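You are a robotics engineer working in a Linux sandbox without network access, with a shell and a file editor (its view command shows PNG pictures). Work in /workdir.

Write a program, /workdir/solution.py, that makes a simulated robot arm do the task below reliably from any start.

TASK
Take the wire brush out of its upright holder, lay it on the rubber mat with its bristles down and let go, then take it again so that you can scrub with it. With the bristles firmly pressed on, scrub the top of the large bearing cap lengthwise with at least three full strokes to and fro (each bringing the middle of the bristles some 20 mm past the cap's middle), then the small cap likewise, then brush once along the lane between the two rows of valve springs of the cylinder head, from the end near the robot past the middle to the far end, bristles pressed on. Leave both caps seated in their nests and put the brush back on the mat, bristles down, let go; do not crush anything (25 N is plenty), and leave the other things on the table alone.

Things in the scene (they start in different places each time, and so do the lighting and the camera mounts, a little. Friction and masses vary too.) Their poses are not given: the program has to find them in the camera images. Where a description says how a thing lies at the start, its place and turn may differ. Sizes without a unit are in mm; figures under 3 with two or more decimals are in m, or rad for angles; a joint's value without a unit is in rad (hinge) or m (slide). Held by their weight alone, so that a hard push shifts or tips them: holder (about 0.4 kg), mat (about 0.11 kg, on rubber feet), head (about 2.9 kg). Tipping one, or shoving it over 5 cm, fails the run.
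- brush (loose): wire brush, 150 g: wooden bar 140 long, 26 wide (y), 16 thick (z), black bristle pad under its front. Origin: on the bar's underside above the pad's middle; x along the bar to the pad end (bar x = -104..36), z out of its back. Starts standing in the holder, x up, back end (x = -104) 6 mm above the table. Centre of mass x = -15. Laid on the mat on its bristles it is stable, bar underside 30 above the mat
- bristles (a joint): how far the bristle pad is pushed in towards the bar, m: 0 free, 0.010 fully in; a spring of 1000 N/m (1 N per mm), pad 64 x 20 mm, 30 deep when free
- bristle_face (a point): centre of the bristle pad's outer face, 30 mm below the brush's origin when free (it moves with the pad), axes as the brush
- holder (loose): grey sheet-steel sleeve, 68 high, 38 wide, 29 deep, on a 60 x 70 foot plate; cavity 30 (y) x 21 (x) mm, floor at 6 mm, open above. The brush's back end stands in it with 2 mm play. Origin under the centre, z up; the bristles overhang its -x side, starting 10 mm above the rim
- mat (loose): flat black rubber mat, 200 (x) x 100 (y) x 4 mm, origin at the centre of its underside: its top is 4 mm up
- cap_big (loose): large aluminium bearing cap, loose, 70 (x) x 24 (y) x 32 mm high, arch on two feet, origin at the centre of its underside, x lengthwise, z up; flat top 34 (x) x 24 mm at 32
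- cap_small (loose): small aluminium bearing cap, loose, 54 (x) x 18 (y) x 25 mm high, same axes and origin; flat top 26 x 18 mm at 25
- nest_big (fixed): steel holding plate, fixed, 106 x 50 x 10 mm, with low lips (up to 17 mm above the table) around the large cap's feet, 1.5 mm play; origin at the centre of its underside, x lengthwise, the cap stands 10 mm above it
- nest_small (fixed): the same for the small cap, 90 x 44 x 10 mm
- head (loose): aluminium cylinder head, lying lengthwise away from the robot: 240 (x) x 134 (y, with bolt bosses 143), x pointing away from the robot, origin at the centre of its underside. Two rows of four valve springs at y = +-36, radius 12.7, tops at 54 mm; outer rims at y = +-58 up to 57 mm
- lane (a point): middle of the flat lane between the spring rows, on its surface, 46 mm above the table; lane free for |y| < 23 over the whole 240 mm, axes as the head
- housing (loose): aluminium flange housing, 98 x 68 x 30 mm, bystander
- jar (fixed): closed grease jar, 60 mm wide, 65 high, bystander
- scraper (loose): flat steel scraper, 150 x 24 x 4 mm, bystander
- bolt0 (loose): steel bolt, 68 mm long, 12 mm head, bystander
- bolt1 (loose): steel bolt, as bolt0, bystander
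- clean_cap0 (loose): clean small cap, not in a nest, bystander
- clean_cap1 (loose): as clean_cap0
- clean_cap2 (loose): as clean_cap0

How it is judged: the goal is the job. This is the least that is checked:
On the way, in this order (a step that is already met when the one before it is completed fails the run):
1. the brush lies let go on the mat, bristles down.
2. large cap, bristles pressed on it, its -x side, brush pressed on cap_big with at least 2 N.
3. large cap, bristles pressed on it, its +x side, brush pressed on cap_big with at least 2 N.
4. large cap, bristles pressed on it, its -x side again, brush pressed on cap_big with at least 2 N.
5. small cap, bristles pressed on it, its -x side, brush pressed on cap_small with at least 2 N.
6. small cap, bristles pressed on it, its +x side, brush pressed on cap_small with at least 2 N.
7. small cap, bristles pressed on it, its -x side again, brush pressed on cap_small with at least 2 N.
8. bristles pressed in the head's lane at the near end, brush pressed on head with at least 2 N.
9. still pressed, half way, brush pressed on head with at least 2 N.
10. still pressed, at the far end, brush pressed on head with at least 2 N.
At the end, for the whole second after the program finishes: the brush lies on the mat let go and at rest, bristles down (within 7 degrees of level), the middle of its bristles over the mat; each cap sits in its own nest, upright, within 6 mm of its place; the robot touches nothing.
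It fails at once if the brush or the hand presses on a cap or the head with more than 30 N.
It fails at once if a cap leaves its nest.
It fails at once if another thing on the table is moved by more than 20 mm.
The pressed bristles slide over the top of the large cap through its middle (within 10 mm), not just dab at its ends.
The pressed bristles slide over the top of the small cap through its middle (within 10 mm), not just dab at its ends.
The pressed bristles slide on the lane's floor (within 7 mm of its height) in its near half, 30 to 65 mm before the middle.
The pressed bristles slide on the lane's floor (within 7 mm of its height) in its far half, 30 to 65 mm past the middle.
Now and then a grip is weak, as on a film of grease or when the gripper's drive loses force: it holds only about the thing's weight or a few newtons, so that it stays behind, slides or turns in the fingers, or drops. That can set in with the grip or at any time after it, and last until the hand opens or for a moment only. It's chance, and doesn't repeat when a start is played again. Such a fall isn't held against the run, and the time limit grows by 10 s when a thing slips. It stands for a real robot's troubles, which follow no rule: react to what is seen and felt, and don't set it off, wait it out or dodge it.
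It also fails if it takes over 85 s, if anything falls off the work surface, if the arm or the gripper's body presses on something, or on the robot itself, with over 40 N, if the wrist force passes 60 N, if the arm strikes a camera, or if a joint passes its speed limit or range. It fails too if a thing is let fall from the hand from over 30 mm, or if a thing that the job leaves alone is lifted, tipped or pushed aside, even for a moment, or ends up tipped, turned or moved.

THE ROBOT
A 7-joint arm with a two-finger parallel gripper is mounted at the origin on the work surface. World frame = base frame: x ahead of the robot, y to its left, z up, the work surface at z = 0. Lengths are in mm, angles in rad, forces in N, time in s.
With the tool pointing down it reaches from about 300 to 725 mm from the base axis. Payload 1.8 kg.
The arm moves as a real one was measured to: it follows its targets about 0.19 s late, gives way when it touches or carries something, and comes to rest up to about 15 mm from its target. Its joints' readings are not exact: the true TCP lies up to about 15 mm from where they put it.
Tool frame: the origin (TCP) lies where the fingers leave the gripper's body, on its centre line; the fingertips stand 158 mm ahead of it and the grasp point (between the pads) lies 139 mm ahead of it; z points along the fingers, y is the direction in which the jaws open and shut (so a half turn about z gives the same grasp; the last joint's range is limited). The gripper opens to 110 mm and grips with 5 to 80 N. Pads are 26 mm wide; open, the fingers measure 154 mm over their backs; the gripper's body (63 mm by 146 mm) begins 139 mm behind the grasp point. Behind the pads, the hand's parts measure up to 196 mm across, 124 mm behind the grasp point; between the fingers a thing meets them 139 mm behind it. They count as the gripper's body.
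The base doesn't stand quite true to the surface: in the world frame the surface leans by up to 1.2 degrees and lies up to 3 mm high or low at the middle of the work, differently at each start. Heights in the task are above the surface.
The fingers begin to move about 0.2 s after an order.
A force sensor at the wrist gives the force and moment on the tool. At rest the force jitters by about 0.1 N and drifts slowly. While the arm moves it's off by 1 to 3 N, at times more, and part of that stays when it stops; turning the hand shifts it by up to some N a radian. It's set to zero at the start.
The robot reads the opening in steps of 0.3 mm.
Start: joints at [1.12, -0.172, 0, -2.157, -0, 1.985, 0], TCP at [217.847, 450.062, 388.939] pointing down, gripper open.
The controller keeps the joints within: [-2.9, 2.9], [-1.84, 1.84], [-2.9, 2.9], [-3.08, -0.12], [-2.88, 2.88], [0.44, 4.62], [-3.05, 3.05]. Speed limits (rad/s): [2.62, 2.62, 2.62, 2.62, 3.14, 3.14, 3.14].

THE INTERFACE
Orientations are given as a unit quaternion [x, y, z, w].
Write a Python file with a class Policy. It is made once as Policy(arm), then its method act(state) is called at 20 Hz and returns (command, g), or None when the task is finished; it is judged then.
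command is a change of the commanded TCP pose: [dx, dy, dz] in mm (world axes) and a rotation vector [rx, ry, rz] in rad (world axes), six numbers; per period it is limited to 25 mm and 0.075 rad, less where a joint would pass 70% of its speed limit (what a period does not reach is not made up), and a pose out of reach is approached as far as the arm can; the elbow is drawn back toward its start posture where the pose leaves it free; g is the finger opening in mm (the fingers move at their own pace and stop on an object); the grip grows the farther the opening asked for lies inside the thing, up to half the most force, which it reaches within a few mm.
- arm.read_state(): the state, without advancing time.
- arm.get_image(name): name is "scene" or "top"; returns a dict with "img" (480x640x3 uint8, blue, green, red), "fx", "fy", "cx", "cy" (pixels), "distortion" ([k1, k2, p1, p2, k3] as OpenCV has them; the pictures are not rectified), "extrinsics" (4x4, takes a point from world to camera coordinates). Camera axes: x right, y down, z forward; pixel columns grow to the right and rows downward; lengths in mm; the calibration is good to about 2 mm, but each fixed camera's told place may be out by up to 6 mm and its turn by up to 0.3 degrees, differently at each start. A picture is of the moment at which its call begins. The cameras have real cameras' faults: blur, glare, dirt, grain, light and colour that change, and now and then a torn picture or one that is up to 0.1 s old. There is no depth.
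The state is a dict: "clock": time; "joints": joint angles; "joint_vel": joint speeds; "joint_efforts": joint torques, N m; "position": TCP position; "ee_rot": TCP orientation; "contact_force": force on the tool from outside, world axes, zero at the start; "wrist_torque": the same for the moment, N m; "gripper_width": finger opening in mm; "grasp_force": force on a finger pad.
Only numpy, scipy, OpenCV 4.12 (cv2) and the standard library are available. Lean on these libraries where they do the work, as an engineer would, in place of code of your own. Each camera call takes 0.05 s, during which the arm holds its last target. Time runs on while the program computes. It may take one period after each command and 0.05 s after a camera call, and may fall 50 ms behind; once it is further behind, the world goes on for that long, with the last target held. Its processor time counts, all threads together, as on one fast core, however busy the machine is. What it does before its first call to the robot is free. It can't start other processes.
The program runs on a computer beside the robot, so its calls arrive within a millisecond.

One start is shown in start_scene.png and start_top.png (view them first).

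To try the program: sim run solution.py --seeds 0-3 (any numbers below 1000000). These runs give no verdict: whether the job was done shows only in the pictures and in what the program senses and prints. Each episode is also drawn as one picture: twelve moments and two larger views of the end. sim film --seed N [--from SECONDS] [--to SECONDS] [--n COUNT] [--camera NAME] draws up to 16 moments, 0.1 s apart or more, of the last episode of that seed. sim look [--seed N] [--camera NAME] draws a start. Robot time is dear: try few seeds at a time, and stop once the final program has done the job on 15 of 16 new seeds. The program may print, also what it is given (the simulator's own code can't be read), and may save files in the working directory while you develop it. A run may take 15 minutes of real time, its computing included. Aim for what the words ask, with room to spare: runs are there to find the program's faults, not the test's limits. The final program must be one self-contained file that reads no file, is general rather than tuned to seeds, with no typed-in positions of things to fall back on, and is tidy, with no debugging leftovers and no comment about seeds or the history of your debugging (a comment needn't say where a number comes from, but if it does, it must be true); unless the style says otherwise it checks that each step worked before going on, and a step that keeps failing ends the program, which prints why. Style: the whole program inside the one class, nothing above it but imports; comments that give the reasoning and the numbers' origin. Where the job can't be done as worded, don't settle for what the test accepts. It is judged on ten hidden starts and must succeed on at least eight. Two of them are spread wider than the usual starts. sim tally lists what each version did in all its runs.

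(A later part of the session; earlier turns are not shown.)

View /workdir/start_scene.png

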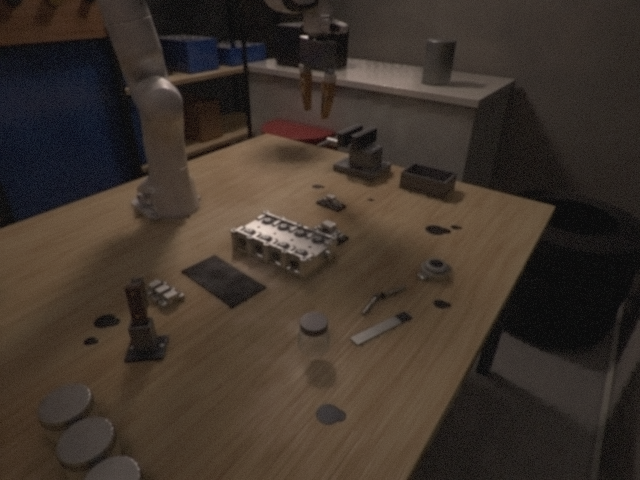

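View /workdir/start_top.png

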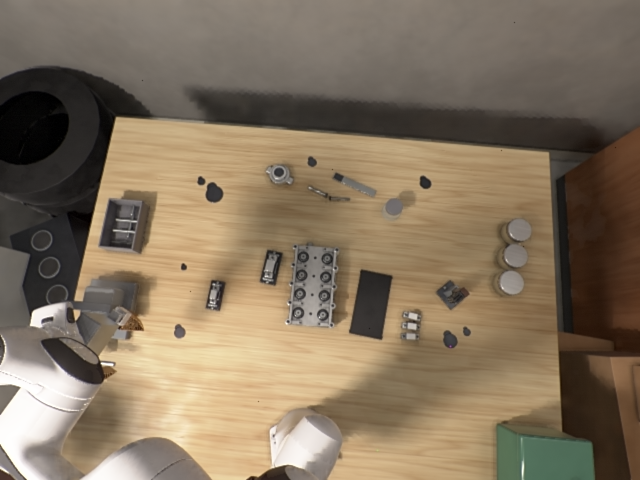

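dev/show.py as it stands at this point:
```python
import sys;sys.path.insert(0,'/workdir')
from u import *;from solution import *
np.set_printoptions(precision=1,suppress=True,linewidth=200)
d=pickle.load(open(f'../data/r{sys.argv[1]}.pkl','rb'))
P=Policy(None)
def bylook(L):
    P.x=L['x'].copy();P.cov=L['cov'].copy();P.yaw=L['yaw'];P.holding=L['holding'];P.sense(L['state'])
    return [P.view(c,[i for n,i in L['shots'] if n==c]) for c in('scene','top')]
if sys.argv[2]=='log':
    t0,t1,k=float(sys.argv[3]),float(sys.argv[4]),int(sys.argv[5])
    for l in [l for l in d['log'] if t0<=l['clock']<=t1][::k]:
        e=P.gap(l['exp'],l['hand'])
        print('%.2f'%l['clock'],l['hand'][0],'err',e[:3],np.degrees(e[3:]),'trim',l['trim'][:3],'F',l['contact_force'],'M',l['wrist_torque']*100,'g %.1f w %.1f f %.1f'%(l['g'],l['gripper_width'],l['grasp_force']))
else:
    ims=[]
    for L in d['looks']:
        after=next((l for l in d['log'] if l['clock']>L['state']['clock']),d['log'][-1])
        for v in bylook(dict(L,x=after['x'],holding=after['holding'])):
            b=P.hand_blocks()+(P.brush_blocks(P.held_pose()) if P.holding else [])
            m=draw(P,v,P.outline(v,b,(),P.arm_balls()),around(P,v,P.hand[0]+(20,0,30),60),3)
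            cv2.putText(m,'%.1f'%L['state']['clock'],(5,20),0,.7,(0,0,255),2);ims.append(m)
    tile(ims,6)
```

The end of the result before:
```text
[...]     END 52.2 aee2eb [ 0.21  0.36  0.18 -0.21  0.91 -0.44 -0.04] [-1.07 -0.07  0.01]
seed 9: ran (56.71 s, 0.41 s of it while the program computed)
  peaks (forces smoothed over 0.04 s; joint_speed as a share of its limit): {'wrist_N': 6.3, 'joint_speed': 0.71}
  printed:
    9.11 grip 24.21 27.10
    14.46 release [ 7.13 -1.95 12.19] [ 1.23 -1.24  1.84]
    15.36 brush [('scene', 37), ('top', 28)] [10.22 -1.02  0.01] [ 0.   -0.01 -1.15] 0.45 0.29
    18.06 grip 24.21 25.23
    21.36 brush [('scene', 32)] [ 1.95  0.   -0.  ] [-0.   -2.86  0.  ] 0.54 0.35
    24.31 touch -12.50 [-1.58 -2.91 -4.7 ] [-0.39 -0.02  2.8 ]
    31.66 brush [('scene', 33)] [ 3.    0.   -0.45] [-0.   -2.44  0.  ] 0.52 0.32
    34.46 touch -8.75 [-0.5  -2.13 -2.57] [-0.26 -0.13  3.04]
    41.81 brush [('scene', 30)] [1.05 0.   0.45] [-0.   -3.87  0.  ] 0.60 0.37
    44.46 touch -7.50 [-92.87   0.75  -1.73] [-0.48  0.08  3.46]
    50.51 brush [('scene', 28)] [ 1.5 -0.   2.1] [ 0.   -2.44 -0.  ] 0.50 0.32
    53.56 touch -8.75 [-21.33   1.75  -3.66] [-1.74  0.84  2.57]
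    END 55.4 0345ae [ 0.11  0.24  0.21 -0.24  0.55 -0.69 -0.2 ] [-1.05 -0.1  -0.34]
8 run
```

```bash
cd /workdir/dev; python3 show.py 6 looks; cp a.png b.png; python3 show.py 9 looks; python3 show.py 9 log 11 30 4; grep -A45 'seed 6:' out.txt | grep hand;  grep -A45 'seed 9:' out.txt | grep hand
```

View /workdir/dev/b.png

```text
11.01 [ 570.1 -265.5  209.9] err [ 0.5 -5.5  1.2] [-0.2  0.6  1. ] trim [-1.1  0.5  4.2] F [-0.2 -1.4 -2.1] M [ 4.2 16.7  2.3] g 23.5 w 24.2 f 26.3
11.21 [ 575.8 -223.1  209.5] err [ 0.9 -2.9  1.4] [-0.4  0.5  0.9] trim [-1.1  0.7  4.1] F [-0.5 -1.2 -2.4] M [ 8.3 54.4  2.3] g 23.5 w 24.2 f 26.3
11.41 [ 580.3 -183.   206.9] err [ 0.6  1.1 -0.6] [-0.3  0.2  0.6] trim [-1.2  0.7  4.1] F [-0.7 -0.5 -1.8] M [18.8 89.7  4.8] g 23.5 w 24.2 f 26.3
11.61 [ 582.3 -156.3  204.4] err [-0.8  2.7 -2.6] [-0.2  0.   0.2] trim [-1.1  0.4  4.4] F [-2.3 -1.3 -1.8] M [ 26.4 114.2   6.5] g 23.5 w 24.2 f 26.3
11.81 [ 582.6 -145.4  198.6] err [-2.   2.2  1.2] [ 0.1 -0.1 -0.2] trim [-0.8 -0.   4.5] F [-1.5  0.3 -0.9] M [ 24.7 119.3   5.4] g 23.5 w 24.2 f 26.3
12.01 [ 583.7 -145.4  175.1] err [-1.1  0.9  4.8] [ 0.4 -0.1 -0.2] trim [-0.6 -0.3  3.9] F [-0.8 -1.7 -0. ] M [ 13.4 120.6   0.3] g 23.5 w 24.2 f 26.3
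12.21 [ 585.2 -145.2  143.4] err [0.4 1.1 0.9] [ 0.3 -0.  -0. ] trim [-0.5 -0.4  3.3] F [-1.5 -1.7 -2.8] M [ 17.2 127.9   1.3] g 25.0 w 24.2 f 26.3
12.41 [ 585.  -145.7  126.8] err [ 0.1  0.6 -5.2] [ 0.1  0.1 -0. ] trim [-0.6 -0.7  3.5] F [-1.3 -0.5 -2.8] M [ 18.2 130.    2.1] g 25.0 w 25.3 f 10.3
12.61 [ 583.6 -147.7  127.8] err [ 1.  -1.7 -3.1] [-0.1  0.1 -0. ] trim [-0.8 -0.5  3.5] F [-0.3 -0.8 -1.8] M [ 14.8 113.8   0.3] g 25.0 w 25.3 f 10.1
12.81 [ 573.3 -146.4  126. ] err [ 0.7 -1.4 -0.6] [-0.2 -0.  -0.1] trim [-1.  -0.1  3.5] F [-1.1 -0.9 -1.7] M [ 17.5 117.5   1.7] g 25.0 w 25.3 f 10.1
13.01 [ 556.9 -143.8  118.8] err [-0.1 -0.5  0.2] [-0.1 -0.1 -0.1] trim [-1.   0.1  3.5] F [-0.7 -0.7 -1.2] M [ 17.9 120.6   2.4] g 25.0 w 25.3 f 10.1
13.21 [ 538.7 -142.1  108. ] err [-0.9 -0.7  0.5] [-0.1 -0.1 -0.1] trim [-0.9  0.2  3.5] F [-1.7 -2.1 -1.3] M [ 16.8 124.    1.7] g 25.0 w 25.3 f 10.1
13.41 [ 524.5 -141.2   97. ] err [ 2.2 -1.5  5.3] [-0.1 -0.6 -0.2] trim [-0.9  0.4  3.5] F [-1.8 -0.8  1.7] M [ 2.4 63.  -2.7] g 25.0 w 25.3 f 10.1
13.61 [ 512.7 -140.5   84.5] err [ 4.5 -2.3 10.4] [ 0.1 -1.4 -0.2] trim [-1.9  0.9  3.5] F [-3.2 -0.6  2.4] M [  8.2 110.3  -2.9] g 25.0 w 25.3 f 10.0
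13.81 [ 502.6 -139.4   71.4] err [ 2.6 -2.1  8.7] [-0.2 -0.8 -0. ] trim [-2.6  1.3  3.5] F [ 0.4 -1.1  0.3] M [ 5.9 50.4 -1.4] g 25.0 w 25.3 f 9.7
14.01 [ 488.1 -137.2   58.3] err [-0.  -1.1  6. ] [-0.3 -0.2 -0. ] trim [-2.9  1.7  3.5] F [-0.6 -1.   0.8] M [ 1.9 31.7 -1.6] g 25.0 w 25.3 f 9.4
14.21 [ 483.7 -136.8   55.8] err [ 6.6 -1.9 11. ] [-0.5 -0.8  0.1] trim [-3.7  2.   3.5] F [ 1.3 -0.9  1.8] M [21.1 -3.9 10.6] g 25.0 w 25.3 f 9.3
14.41 [ 480.1 -136.4   54.2] err [ 7.6 -1.9 12.3] [-0.3 -0.7  0. ] trim [-5.7  2.5  3.5] F [ 1.3 -1.3  1.9] M [-0.3 -0.4 -0.4] g 25.0 w 25.3 f 9.2
14.61 [ 477.6 -136.4   53.3] err [ 5.2 -2.  11.5] [-0.1 -0.5 -0.1] trim [-7.4  3.1  3.5] F [ 1.6 -1.4  2.4] M [ -0.4 -11.8   1. ] g 70.0 w 25.3 f 9.2
14.81 [ 468.1 -133.8   46.8] err [-4.4  0.7  5. ] [ 0.1  0.6 -0.1] trim [-7.4  3.2  3.2] F [-1.2 -1.3  0.2] M [ 12.9 104.    1.3] g 70.0 w 63.4 f 0.0
15.01 [ 464.6 -131.2   43.2] err [-7.9  3.3  1.3] [0.2 1.  0. ] trim [-5.4  2.6  2.6] F [-0.7 -0.5  0. ] M [15.1 97.5  2.8] g 70.0 w 69.9 f 0.0
15.21 [ 468.3 -131.4   41.8] err [-4.1  3.   0. ] [0.2 0.6 0.2] trim [-3.7  1.6  2.5] F [-1.1 -0.8  0.1] M [14.8 97.4  2.1] g 70.0 w 69.9 f 0.0
15.56 [ 469.8 -133.2   41.8] err [-3.5  1.3 -0.3] [0.1 0.1 0.2] trim [-2.9  1.2  2.6] F [-2.4 -0.2 -0.3] M [ 19.9 110.8   4. ] g 70.0 w 69.9 f 0.0
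15.76 [ 478.1 -138.2   44.1] err [-0.9 -3.   0.1] [-0.7 -3.2  0.5] trim [-2.6  1.4  2.5] F [-1.5 -1.2  0.5] M [11.9 90.7  0.2] g 70.0 w 69.9 f 0.0
15.96 [ 485.  -137.6   44.6] err [-2.3 -1.4 -1.9] [-0.5 -7.   0.9] trim [-2.4  1.8  2.7] F [-1.  -1.3  0. ] M [ 5.9 79.  -0.9] g 70.0 w 69.9 f 0.0
16.16 [ 488.7 -131.2   45.3] err [-2.5  5.3 -2.5] [-0.2 -6.3  1.8] trim [-1.6  1.1  3.5] F [-0.9 -0.6 -0.2] M [12.6 68.2  4.4] g 70.0 w 69.9 f 0.0
16.36 [ 493.7 -130.9   47.4] err [ 2.3  5.7 -0.4] [-0.5 -4.9  2.1] trim [-1.8 -0.5  3.6] F [-0.7 -0.7  0.2] M [12.3 59.5  3. ] g 70.0 w 69.9 f 0.0
16.56 [ 495.1 -135.5   45. ] err [ 3.7  1.1 -2.8] [-0.7 -3.8  1.6] trim [-2.6 -1.3  4.1] F [-0.6 -1.2 -0.4] M [ 9.2 54.7  2.2] g 70.0 w 69.9 f 0.0
16.76 [ 494.5 -138.1   44.5] err [ 3.1 -1.5 -3.3] [-0.7 -3.7  1. ] trim [-3.5 -1.1  5. ] F [-1.5 -1.2 -0. ] M [ 9.8 58.8  1.5] g 70.0 w 69.9 f 0.0
16.96 [ 494.2 -138.1   44.4] err [ 2.8 -1.6 -3.5] [-0.6 -3.6  0.7] trim [-4.3 -0.7  5.9] F [-1.1 -1.  -0.3] M [10.9 57.7  1.7] g 70.0 w 69.9 f 0.0
17.16 [ 493.9 -137.8   44.7] err [ 2.5 -1.3 -3.1] [-0.5 -3.6  0.5] trim [-4.9 -0.3  6.7] F [-0.8 -1.  -0.2] M [11.4 57.5  1.9] g 70.0 w 69.9 f 0.0
17.36 [ 493.4 -138.1   45.2] err [ 2.  -1.5 -2.6] [-0.5 -3.5  0.4] trim [-5.5  0.   7.5] F [-1.1 -1.1 -0.4] M [12.  56.   1.9] g 70.0 w 69.9 f 0.0
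17.56 [ 492.4 -139.5   44.9] err [ 1.  -2.9 -3. ] [-0.4 -3.4  0.2] trim [-5.9  0.7  8.2] F [-0.8 -1.1  0.1] M [10.3 57.5  1.5] g 23.5 w 69.9 f 0.0
17.76 [ 492.  -139.3   44.7] err [ 0.6 -2.7 -3.1] [-0.4 -3.3  0.2] trim [-6.1  1.4  9. ] F [-0.5  0.4  0.7] M [71.6 38.3 18.6] g 23.5 w 30.7 f 1.1
17.96 [ 492.1 -138.2   45.1] err [ 0.7 -1.6 -2.7] [-0.3 -3.3  0.2] trim [-6.2  1.9  9.8] F [-0.7 -0.9 -0.2] M [12.1 47.5  4.1] g 23.5 w 24.2 f 24.8
18.16 [ 492.2 -138.2   45.2] err [ 0.8 -1.6 -2.7] [-0.3 -3.3  0.2] trim [-6.4  2.3 10.5] F [-1.1 -0.8 -0.8] M [ 9.  51.8  3.1] g 23.5 w 24.2 f 25.2
18.36 [ 492.4 -137.2   54.5] err [ 1.  -0.6 -4.5] [-0.  -3.5 -0. ] trim [-6.6  2.5 11.2] F [-1.3 -0.8 -2.8] M [10.4 73.4  2.1] g 23.5 w 24.2 f 25.3
18.56 [ 491.2 -135.3   87.2] err [-0.2  1.2 -3.7] [ 0.5 -3.6 -0.1] trim [-6.7  2.4 11.8] F [-1.9 -1.1 -1.8] M [ 5.8 75.1  1.2] g 23.5 w 24.2 f 25.3
18.76 [ 490.7 -132.8  126.3] err [-0.7  3.8  3.2] [ 0.6 -3.7  0. ] trim [-6.6  1.9 11.7] F [-1.3 -1.3 -0.9] M [ 9.1 66.3  2.5] g 23.5 w 24.2 f 25.3
18.96 [ 490.6 -129.8  142.1] err [-2.6  0.   7.4] [ 0.3 -3.4 -0.1] trim [-6.2  1.4 10.4] F [-0.5 -1.9 -0. ] M [-13.9  54.8  -3.3] g 23.5 w 24.2 f 25.3
19.16 [ 495.2 -107.9  138. ] err [-5.7 -5.9  3.4] [ 0.3 -2.1 -0.3] trim [-5.8  1.7  9.9] F [-3.4 -3.2 -2.3] M [-4.  95.6 -1.2] g 23.5 w 24.2 f 25.3
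19.36 [514.5 -60.2 137.5] err [ -0.8 -11.5   3.7] [-0.3 -3.  -0.6] trim [-5.7  2.2  9.7] F [-1.1 -2.4 -0.5] M [-6.4 84.3 -3. ] g 23.5 w 24.2 f 25.3
19.56 [533.3  12.  136.2] err [ -2.  -12.9   3.4] [-0.4 -3.2 -0.8] trim [-5.6  2.7  9.6] F [-2.  -2.3 -1.7] M [ 1.  96.  -0.3] g 23.5 w 24.2 f 25.3
19.76 [553.4  93.8 135.8] err [ -4.4 -13.7   4.1] [-0.4 -3.4 -0.8] trim [-5.5  3.1  9.5] F [-0.4 -0.6 -0.2] M [  2.7 112.9   2. ] g 23.5 w 24.2 f 25.3
19.96 [574.4 175.7 136.4] err [ -4.7 -10.1   5.8] [ 0.3 -3.1 -0.9] trim [-5.3  3.6  9.3] F [-2.9 -0.8 -1. ] M [  2.6 122.7   6. ] g 23.5 w 24.2 f 25.3
20.16 [593.7 246.6 137.5] err [-2.  -0.5  7.7] [ 1.3 -3.3 -0.6] trim [-5.1  3.9  8.7] F [ 1.1  0.8 -1.8] M [  4.6 124.4  11.8] g 23.5 w 24.2 f 25.3
20.36 [604.8 289.  134.8] err [-1.1  4.9  5.5] [ 1.5 -3.4 -0.4] trim [-4.9  3.3  7.6] F [-0.8  1.  -2.3] M [ -6.5 128.    7.8] g 23.5 w 24.2 f 25.3
20.56 [607.  305.7 131.4] err [-2.4  8.6  2.3] [ 1.6 -3.   0.2] trim [-4.3  1.4  6.8] F [-0.8 -0.4 -1.8] M [-12.5 134.8   7.1] g 23.5 w 24.2 f 25.3
20.76 [607.  305.9 130. ] err [-2.6  8.   0.9] [ 1.2 -3.   0.3] trim [-3.6 -0.8  6.4] F [-0.9 -0.8 -1.4] M [-18.  137.3   3.5] g 23.5 w 24.2 f 25.3
20.96 [608.4 302.3 129.1] err [-1.1  4.5  0. ] [ 0.9 -3.   0. ] trim [-3.2 -2.3  6.3] F [-0.9 -1.4 -1.7] M [-20.8 136.7   1.2] g 23.5 w 24.2 f 25.3
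21.16 [609.7 299.9 128.7] err [ 0.1  2.  -0.4] [ 0.6 -3.1 -0.1] trim [-3.1 -3.   6.4] F [-1.  -0.9 -1.8] M [-20.  136.8   0.4] g 23.5 w 24.2 f 25.3
21.51 [609.4 295.9 126.6] err [-0.3 -2.  -2. ] [ 0.1 -3.2 -0.4] trim [-3.  -2.4  7.1] F [-1.6 -1.1 -2.4] M [-20.8 141.3   0.4] g 23.5 w 24.2 f 25.3
21.71 [612.9 296.7 124.2] err [ 1.5 -1.9  4.9] [-0.1 -4.6 -0.3] trim [-3.1 -2.3  6.8] F [-1.7 -1.3 -1.1] M [-16.4 128.9  -0. ] g 23.5 w 24.2 f 25.3
21.91 [617.3 298.7 108. ] err [ 2.6 -1.1  6.3] [-0.5 -4.8 -0.1] trim [-3.4 -2.   6. ] F [-0.5 -0.3 -1. ] M [ -7.1 100.2   1.8] g 23.5 w 24.2 f 25.3
22.11 [620.8 302.6  90.6] err [4.  1.9 0.3] [ 0.2 -3.8  0.1] trim [-4.2 -2.3  5.4] F [ 0.6 -0.6 -2.1] M [-3.7 70.2  3.1] g 23.5 w 24.2 f 25.3
22.31 [620.  303.6  85. ] err [ 3.   2.8 -4. ] [ 0.7 -3.2  0.1] trim [-5.1 -2.9  6.2] F [-0.8 -0.6 -1.2] M [-7.5 67.4  2.6] g 23.5 w 24.2 f 25.3
22.51 [619.5 304.1  84.8] err [ 2.5  3.3 -4.3] [ 0.9 -3.   0.1] trim [-5.8 -3.8  7.3] F [-0.6 -0.7 -1.5] M [-8.3 67.6  2. ] g 23.5 w 24.2 f 25.3
22.71 [619.4 303.3  83.9] err [ 2.5  2.5 -5.1] [ 0.6 -3.   0.1] trim [-6.4 -4.5  8.5] F [-0.9 -1.4 -2.1] M [-11.8  71.5   1.1] g 23.5 w 24.2 f 25.3
22.91 [619.  303.5  83.1] err [ 2.   2.7 -5.9] [ 0.2 -3.1  0.3] trim [-7.  -5.2 10. ] F [-0.9 -0.9 -1.8] M [-7.1 72.   2.2] g 23.5 w 24.2 f 25.3
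23.11 [618.9 303.6  83.6] err [ 1.9  2.8 -5.4] [ 0.3 -3.1  0.1] trim [-7.5 -5.9 11.5] F [-1.1 -1.1 -1.5] M [-6.8 73.   2.2] g 23.5 w 24.2 f 25.3
23.31 [620.1 302.4  85.6] err [ 3.1  1.7 -3.4] [ 0.4 -3.2  0. ] trim [-8.2 -6.4 12.6] F [-0.8 -0.9 -1.5] M [-10.   70.9   0.7] g 23.5 w 24.2 f 25.3
23.51 [620.4 302.7  87. ] err [ 3.4  1.9 -1. ] [ 0.4 -3.3  0. ] trim [-9.1 -6.9 13.1] F [-0.6 -0.4 -0.9] M [-3.3 64.1  2. ] g 23.5 w 24.2 f 25.3
23.71 [620.2 302.   86.3] err [3.2 1.2 3.2] [ 0.1 -3.4  0. ] trim [-9.9 -7.3 12.7] F [-0.7 -0.7 -1.5] M [-6.  69.6  1.7] g 23.5 w 24.2 f 25.3
23.91 [618.  300.2  83.5] err [ 1.  -0.5  5.4] [-0.1 -3.1 -0.1] trim [-10.4  -7.3  11.5] F [-0.7 -0.5 -1.5] M [-5.1 70.2  1.6] g 23.5 w 24.2 f 25.3
24.11 [614.4 297.9  78.6] err [-2.5 -2.8  5.5] [-0.4 -2.6 -0.2] trim [-10.1  -6.8  10.1] F [-1.3 -0.8 -1.8] M [-5.4 69.2  1.8] g 23.5 w 24.2 f 25.3
24.31 [614.1 297.9  74.7] err [-2.8 -2.8  6.7] [-0.5 -2.6 -0.1] trim [-9.3 -6.   9. ] F [-1.2 -1.   1.7] M [-12.   60.6  -0.2] g 23.5 w 24.2 f 25.2
24.51 [615.8 298.9  72.4] err [-1.2 -1.8 10.7] [-0.3 -2.8 -0.1] trim [-8.8 -5.5  9. ] F [-1.4 -1.2  3. ] M [-17.1  57.8  -0.9] g 23.5 w 24.2 f 24.9
24.71 [617.6 300.1  71. ] err [ 0.7 -0.5 13.2] [-0.  -3.1 -0.1] trim [-8.8 -5.2  9. ] F [-1.7 -1.1  5.2] M [-24.2  50.6  -1.8] g 23.5 w 23.9 f 24.5
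24.91 [613.8 300.5  70.9] err [12.5  2.5 13.3] [ 0.3 -3.6  0.2] trim [-10.5  -5.5   9. ] F [ 2.1 -0.1  4.4] M [  4.5 -43.8   4. ] g 23.5 w 23.9 f 24.5
25.11 [592.6 298.3  71.5] err [ 2.2  2.2 14.2] [ 0.2 -3.8  1.1] trim [-12.3  -6.1   9. ] F [-2.  -0.3  4.9] M [-5.   9.7  1.9] g 23.5 w 23.9 f 24.5
25.31 [594.2 298.8  71.2] err [-5.4  1.1 14.3] [ 0.3 -3.8  1. ] trim [-11.7  -6.5   9. ] F [-3.5 -1.4  4.8] M [-15.5  80.9   0.8] g 23.5 w 23.9 f 24.6
25.51 [614.8 302.2  71.2] err [-6.9  0.7 14.6] [ 0.5 -4.1  0.1] trim [-10.4  -6.6   9. ] F [-2.5 -1.3  5.1] M [-14.2  67.9   0.9] g 23.5 w 23.9 f 24.2
25.71 [636.4 306.3  70.8] err [-3.9  1.6 14.3] [ 0.4 -4.1 -0.3] trim [-9.1 -6.9  9. ] F [-0.2 -1.2  4.2] M [-9.  56.6  2.7] g 23.5 w 23.9 f 24.2
25.91 [642.5 307.1  69.8] err [ 1.2  2.2 13.6] [ 0.5 -4.1 -0.3] trim [-8.9 -7.4  9. ] F [-1.2 -0.6  5.1] M [-5.  45.7  2.2] g 23.5 w 23.9 f 24.2
26.11 [630.7 303.   70.4] err [ 6.7  1.2 14.5] [ 0.3 -3.9 -0.1] trim [-10.   -7.8   9. ] F [ 1.8 -0.6  4.7] M [  6.8 -29.1   3.2] g 23.5 w 23.9 f 24.0
26.31 [603.7 297.5  71.4] err [ 2.3 -0.4 15.7] [ 0.2 -3.6  0.6] trim [-10.9  -7.8   9. ] F [ 0.8 -1.3  4.3] M [ -6.6 -13.4   0.8] g 23.5 w 23.9 f 23.6
26.51 [586.7 297.1  71.4] err [-3.8  1.  16.2] [ 0.2 -3.4  0.8] trim [-10.4  -7.9   9. ] F [-1.8 -1.4  4.7] M [-22.9  15.8  -3.4] g 23.5 w 23.9 f 23.5
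26.71 [593.4 297.8  70.4] err [-6.1  0.2 15.5] [ 0.2 -3.6  0.6] trim [-9.3 -8.   9. ] F [-3.2 -1.3  4.5] M [-16.6  70.7  -0.3] g 23.5 w 23.9 f 23.6
26.91 [616.3 302.2  70.6] err [-5.3  0.7 16.1] [ 0.  -4.1  0. ] trim [-8.2 -8.1  9. ] F [-1.6 -1.1  6.1] M [-13.3  64.4   0.6] g 23.5 w 23.9 f 23.7
27.11 [638.6 306.4  69.9] err [-1.6  1.7 15.6] [-0.1 -4.2 -0.5] trim [-7.4 -8.4  9. ] F [-0.1 -1.3  4.7] M [-6.2 53.4  1.6] g 23.5 w 23.9 f 23.9
27.31 [644.7 306.7  69.1] err [ 3.4  1.9 14.9] [ 0.1 -4.2 -0.5] trim [-7.7 -8.9  9. ] F [-1.2 -0.1  5.6] M [ 6.4 35.2  5.5] g 23.5 w 23.9 f 24.0
27.51 [631.9 301.4  69.9] err [ 8.  -0.4 15.8] [ 0.  -4.  -0.4] trim [-9.1 -9.1  9. ] F [ 1.1 -0.4  5.5] M [  7.  -32.    3.5] g 23.5 w 23.9 f 23.9
27.71 [605.9 295.4  70.8] err [ 4.6 -2.6 16.8] [ 0.2 -3.6  0.2] trim [-10.5  -8.6   9. ] F [-0.4  0.1  4.7] M [ -5.  -20.9   1.2] g 23.5 w 23.9 f 23.6
27.91 [588.8 294.7  70.9] err [-1.6 -1.3 17.2] [ 0.2 -3.4  0.6] trim [-10.6  -8.1   9. ] F [-2.  -1.7  4.6] M [-29.1  11.   -4.2] g 23.5 w 23.9 f 23.5
28.11 [594.4 296.9  69.8] err [-5.1 -0.7 16.3] [ 0.2 -3.6  0.6] trim [-9.8 -7.9  9. ] F [-4.1 -1.9  5.7] M [-19.8  67.7  -0.2] g 23.5 w 23.9 f 23.5
28.31 [616.  302.6  70.3] err [-5.7  1.1 16.8] [ 0.  -4.1  0.2] trim [-8.7 -8.   9. ] F [-1.3 -0.8  4.5] M [-12.9  64.    0.3] g 23.5 w 23.9 f 23.6
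28.51 [638.1 306.8  69.6] err [-2.1  2.2 16.2] [-0.2 -4.3 -0.4] trim [-7.8 -8.4  9. ] F [-1.3 -1.1  5.5] M [-6.1 51.6  2.1] g 23.5 w 23.9 f 23.9
28.71 [644.5 307.   68.8] err [ 3.2  2.1 15.5] [-0.1 -4.3 -0.5] trim [-8.  -8.9  9. ] F [-0.8  0.   5.6] M [10.7 37.9  5.4] g 23.5 w 23.9 f 24.0
28.91 [632.  301.6  69.6] err [ 8.  -0.3 16.4] [-0.  -4.  -0.5] trim [-9.4 -9.2  9. ] F [ 0.2 -1.8  4.9] M [  9.1 -35.6   3.8] g 23.5 w 23.9 f 23.9
29.11 [606.2 295.2  70.5] err [ 4.8 -2.7 17.3] [ 0.2 -3.7  0.1] trim [-10.8  -8.7   9. ] F [ 0.8 -0.9  5.3] M [ -4.3 -25.6   0.8] g 23.5 w 23.9 f 23.6
29.31 [589.3 294.2  70.8] err [-1.1 -1.8 17.7] [ 0.2 -3.5  0.6] trim [-11.   -8.1   9. ] F [-1.6 -2.   4.7] M [-27.9   6.   -4.5] g 23.5 w 23.9 f 23.5
29.51 [589.2 294.7  69.8] err [-1.2 -1.4 16.8] [ 0.2 -3.4  0.6] trim [-10.7  -7.7   6.8] F [-0.2 -1.3  5.6] M [-16.4  -8.5  -0.8] g 23.5 w 23.9 f 23.4
29.71 [589.6 295.1  70.5] err [-0.7 -0.9 11.1] [ 0.2 -3.5  0.5] trim [-10.5  -7.5   3.7] F [-1.8 -2.1  5. ] M [-38.5  45.4  -5.5] g 23.5 w 23.9 f 23.4
29.91 [588.3 295.   82.5] err [-2.1 -1.  -4.5] [ 0.  -3.5  0.5] trim [-10.4  -7.4   3.4] F [-0.7 -0.2 -2. ] M [-6.1 76.9  2.3] g 23.5 w 23.9 f 24.2
    4.07 hand scene 86 [-2.4  0.3] 0.47 0.15 True
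    4.07 hand top 60 [-4.   6.7] 0.45 0.18 True
    7.07 hand scene 61 [ 7.  -3.9] 0.26 0.13 True
    7.07 hand hidden top 12
    14.92 hand scene 84 [0.7 2.3] 0.47 0.21 True
    14.92 hand top 25 [ 1.3 -0.3] 0.53 0.38 True
    20.22 hand scene 71 [-2.   3.3] 0.44 0.24 True
    20.22 hand top 57 [-3.4  3. ] 0.44 0.23 True
    30.02 hand scene 66 [0.3 2.7] 0.39 0.21 True
    30.02 hand top 30 [0.4 5. ] 0.40 0.20 True
    40.32 hand scene 68 [-1.  -0.6] 0.42 0.24 True
    40.32 hand top 22 [-1.  1.] 0.53 0.19 True
    48.17 hand scene 75 [-1.3 -0.7] 0.38 0.20 True
    48.17 hand top 17 [0.3 1. ] 0.43 0.17 True
    4.25 hand scene 86 [ 1.  -0.6] 0.47 0.14 True
    4.25 hand top 57 [-5.6  4.7] 0.42 0.17 True
    7.56 hand scene 61 [ 6.  -1.7] 0.43 0.16 True
    7.56 hand hidden top 2
    15.36 hand scene 83 [ 1.  -0.7] 0.53 0.24 True
    15.36 hand hidden top 13
    21.36 hand scene 66 [-1.   3.3] 0.33 0.21 True
    21.36 hand top 24 [ 4.4 -2.7] 0.42 0.21 True
    31.66 hand scene 67 [ 0.7 -2.6] 0.32 0.22 True
    31.66 hand top 43 [ 1. -1.] 0.46 0.21 True
    41.81 hand scene 69 [-1.  0.] 0.40 0.24 True
    41.81 hand top 23 [ 0.3 -1.7] 0.44 0.20 True
    50.51 hand scene 76 [0.3 1.9] 0.48 0.28 True
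    50.51 hand top 18 [-1.3  2.7] 0.47 0.24 True
```

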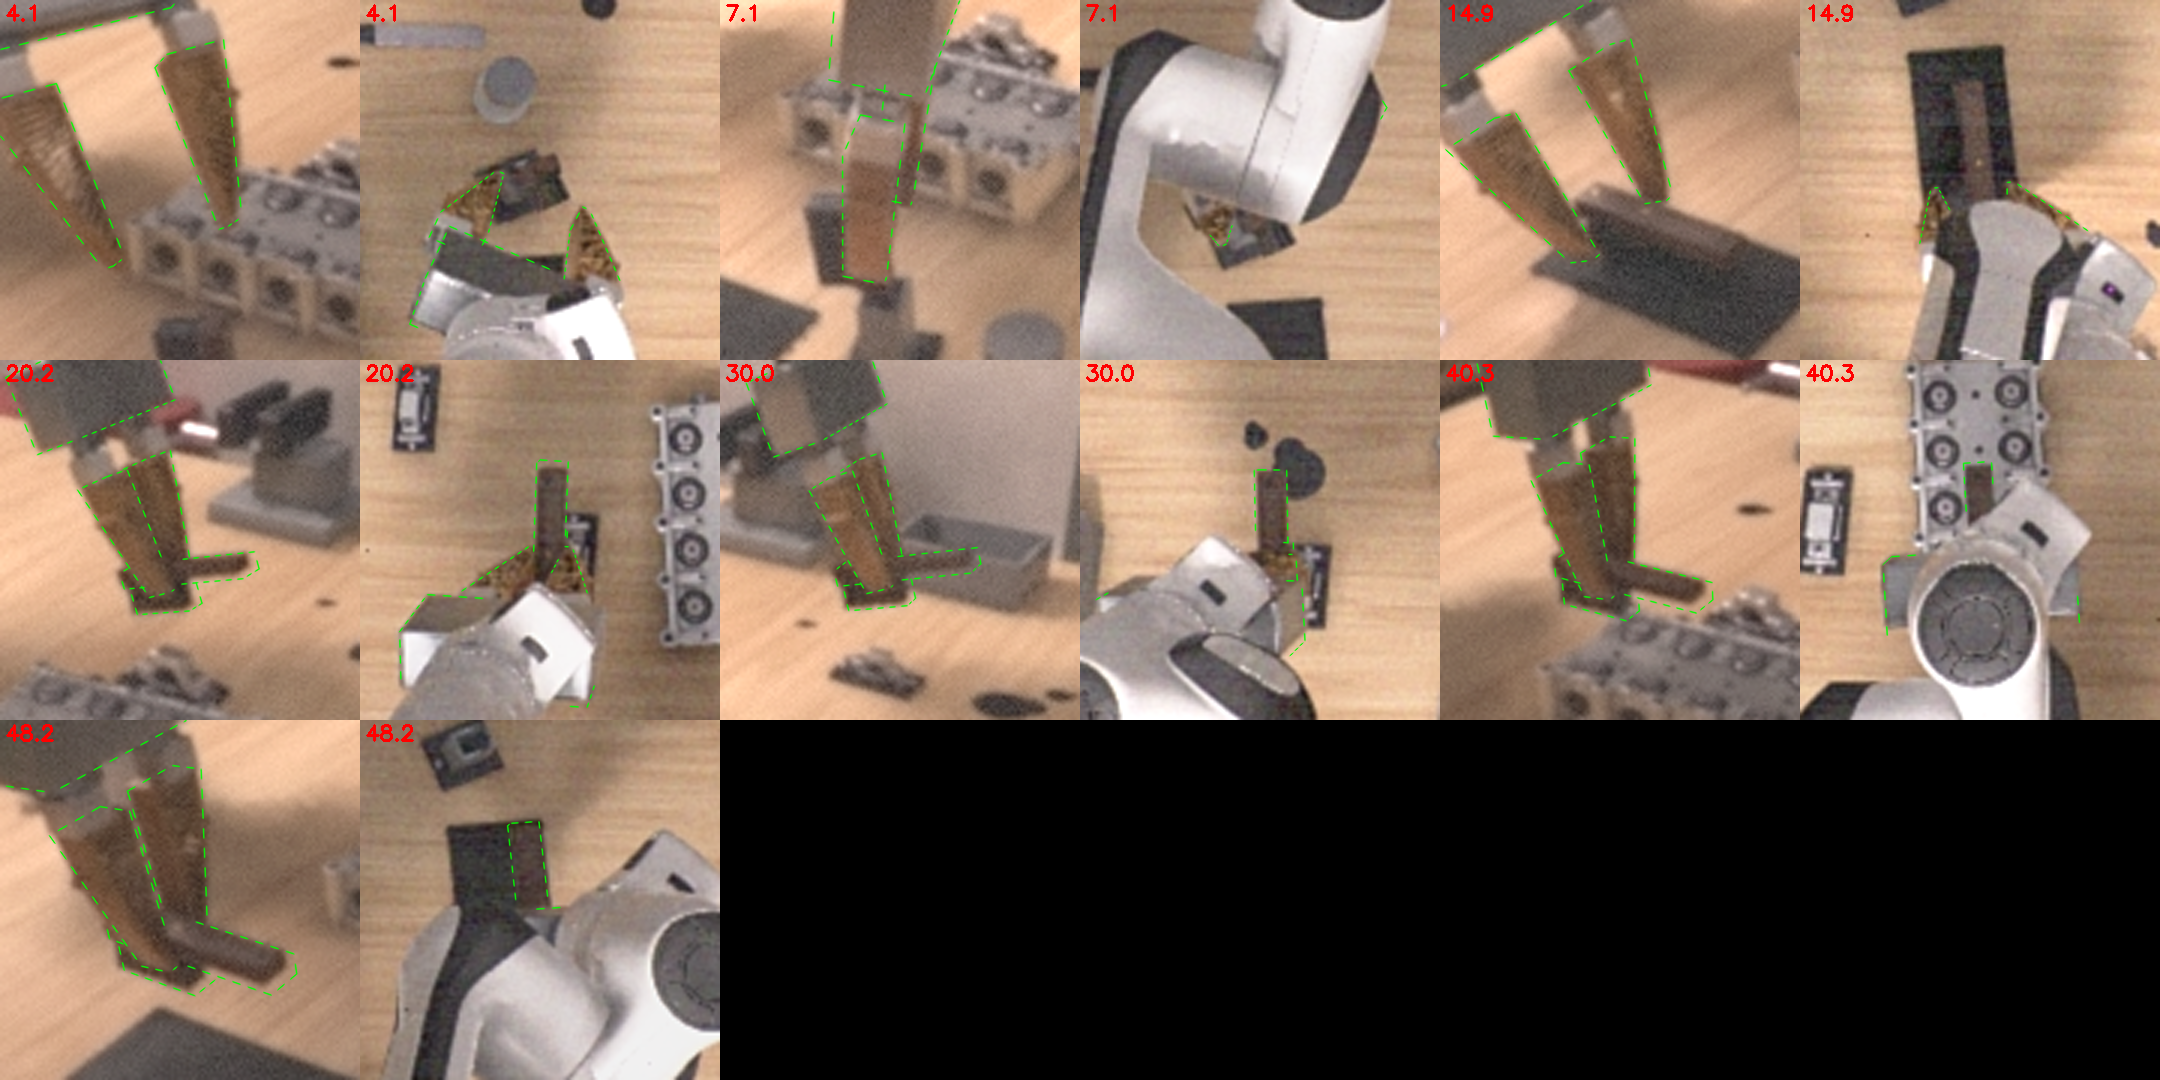

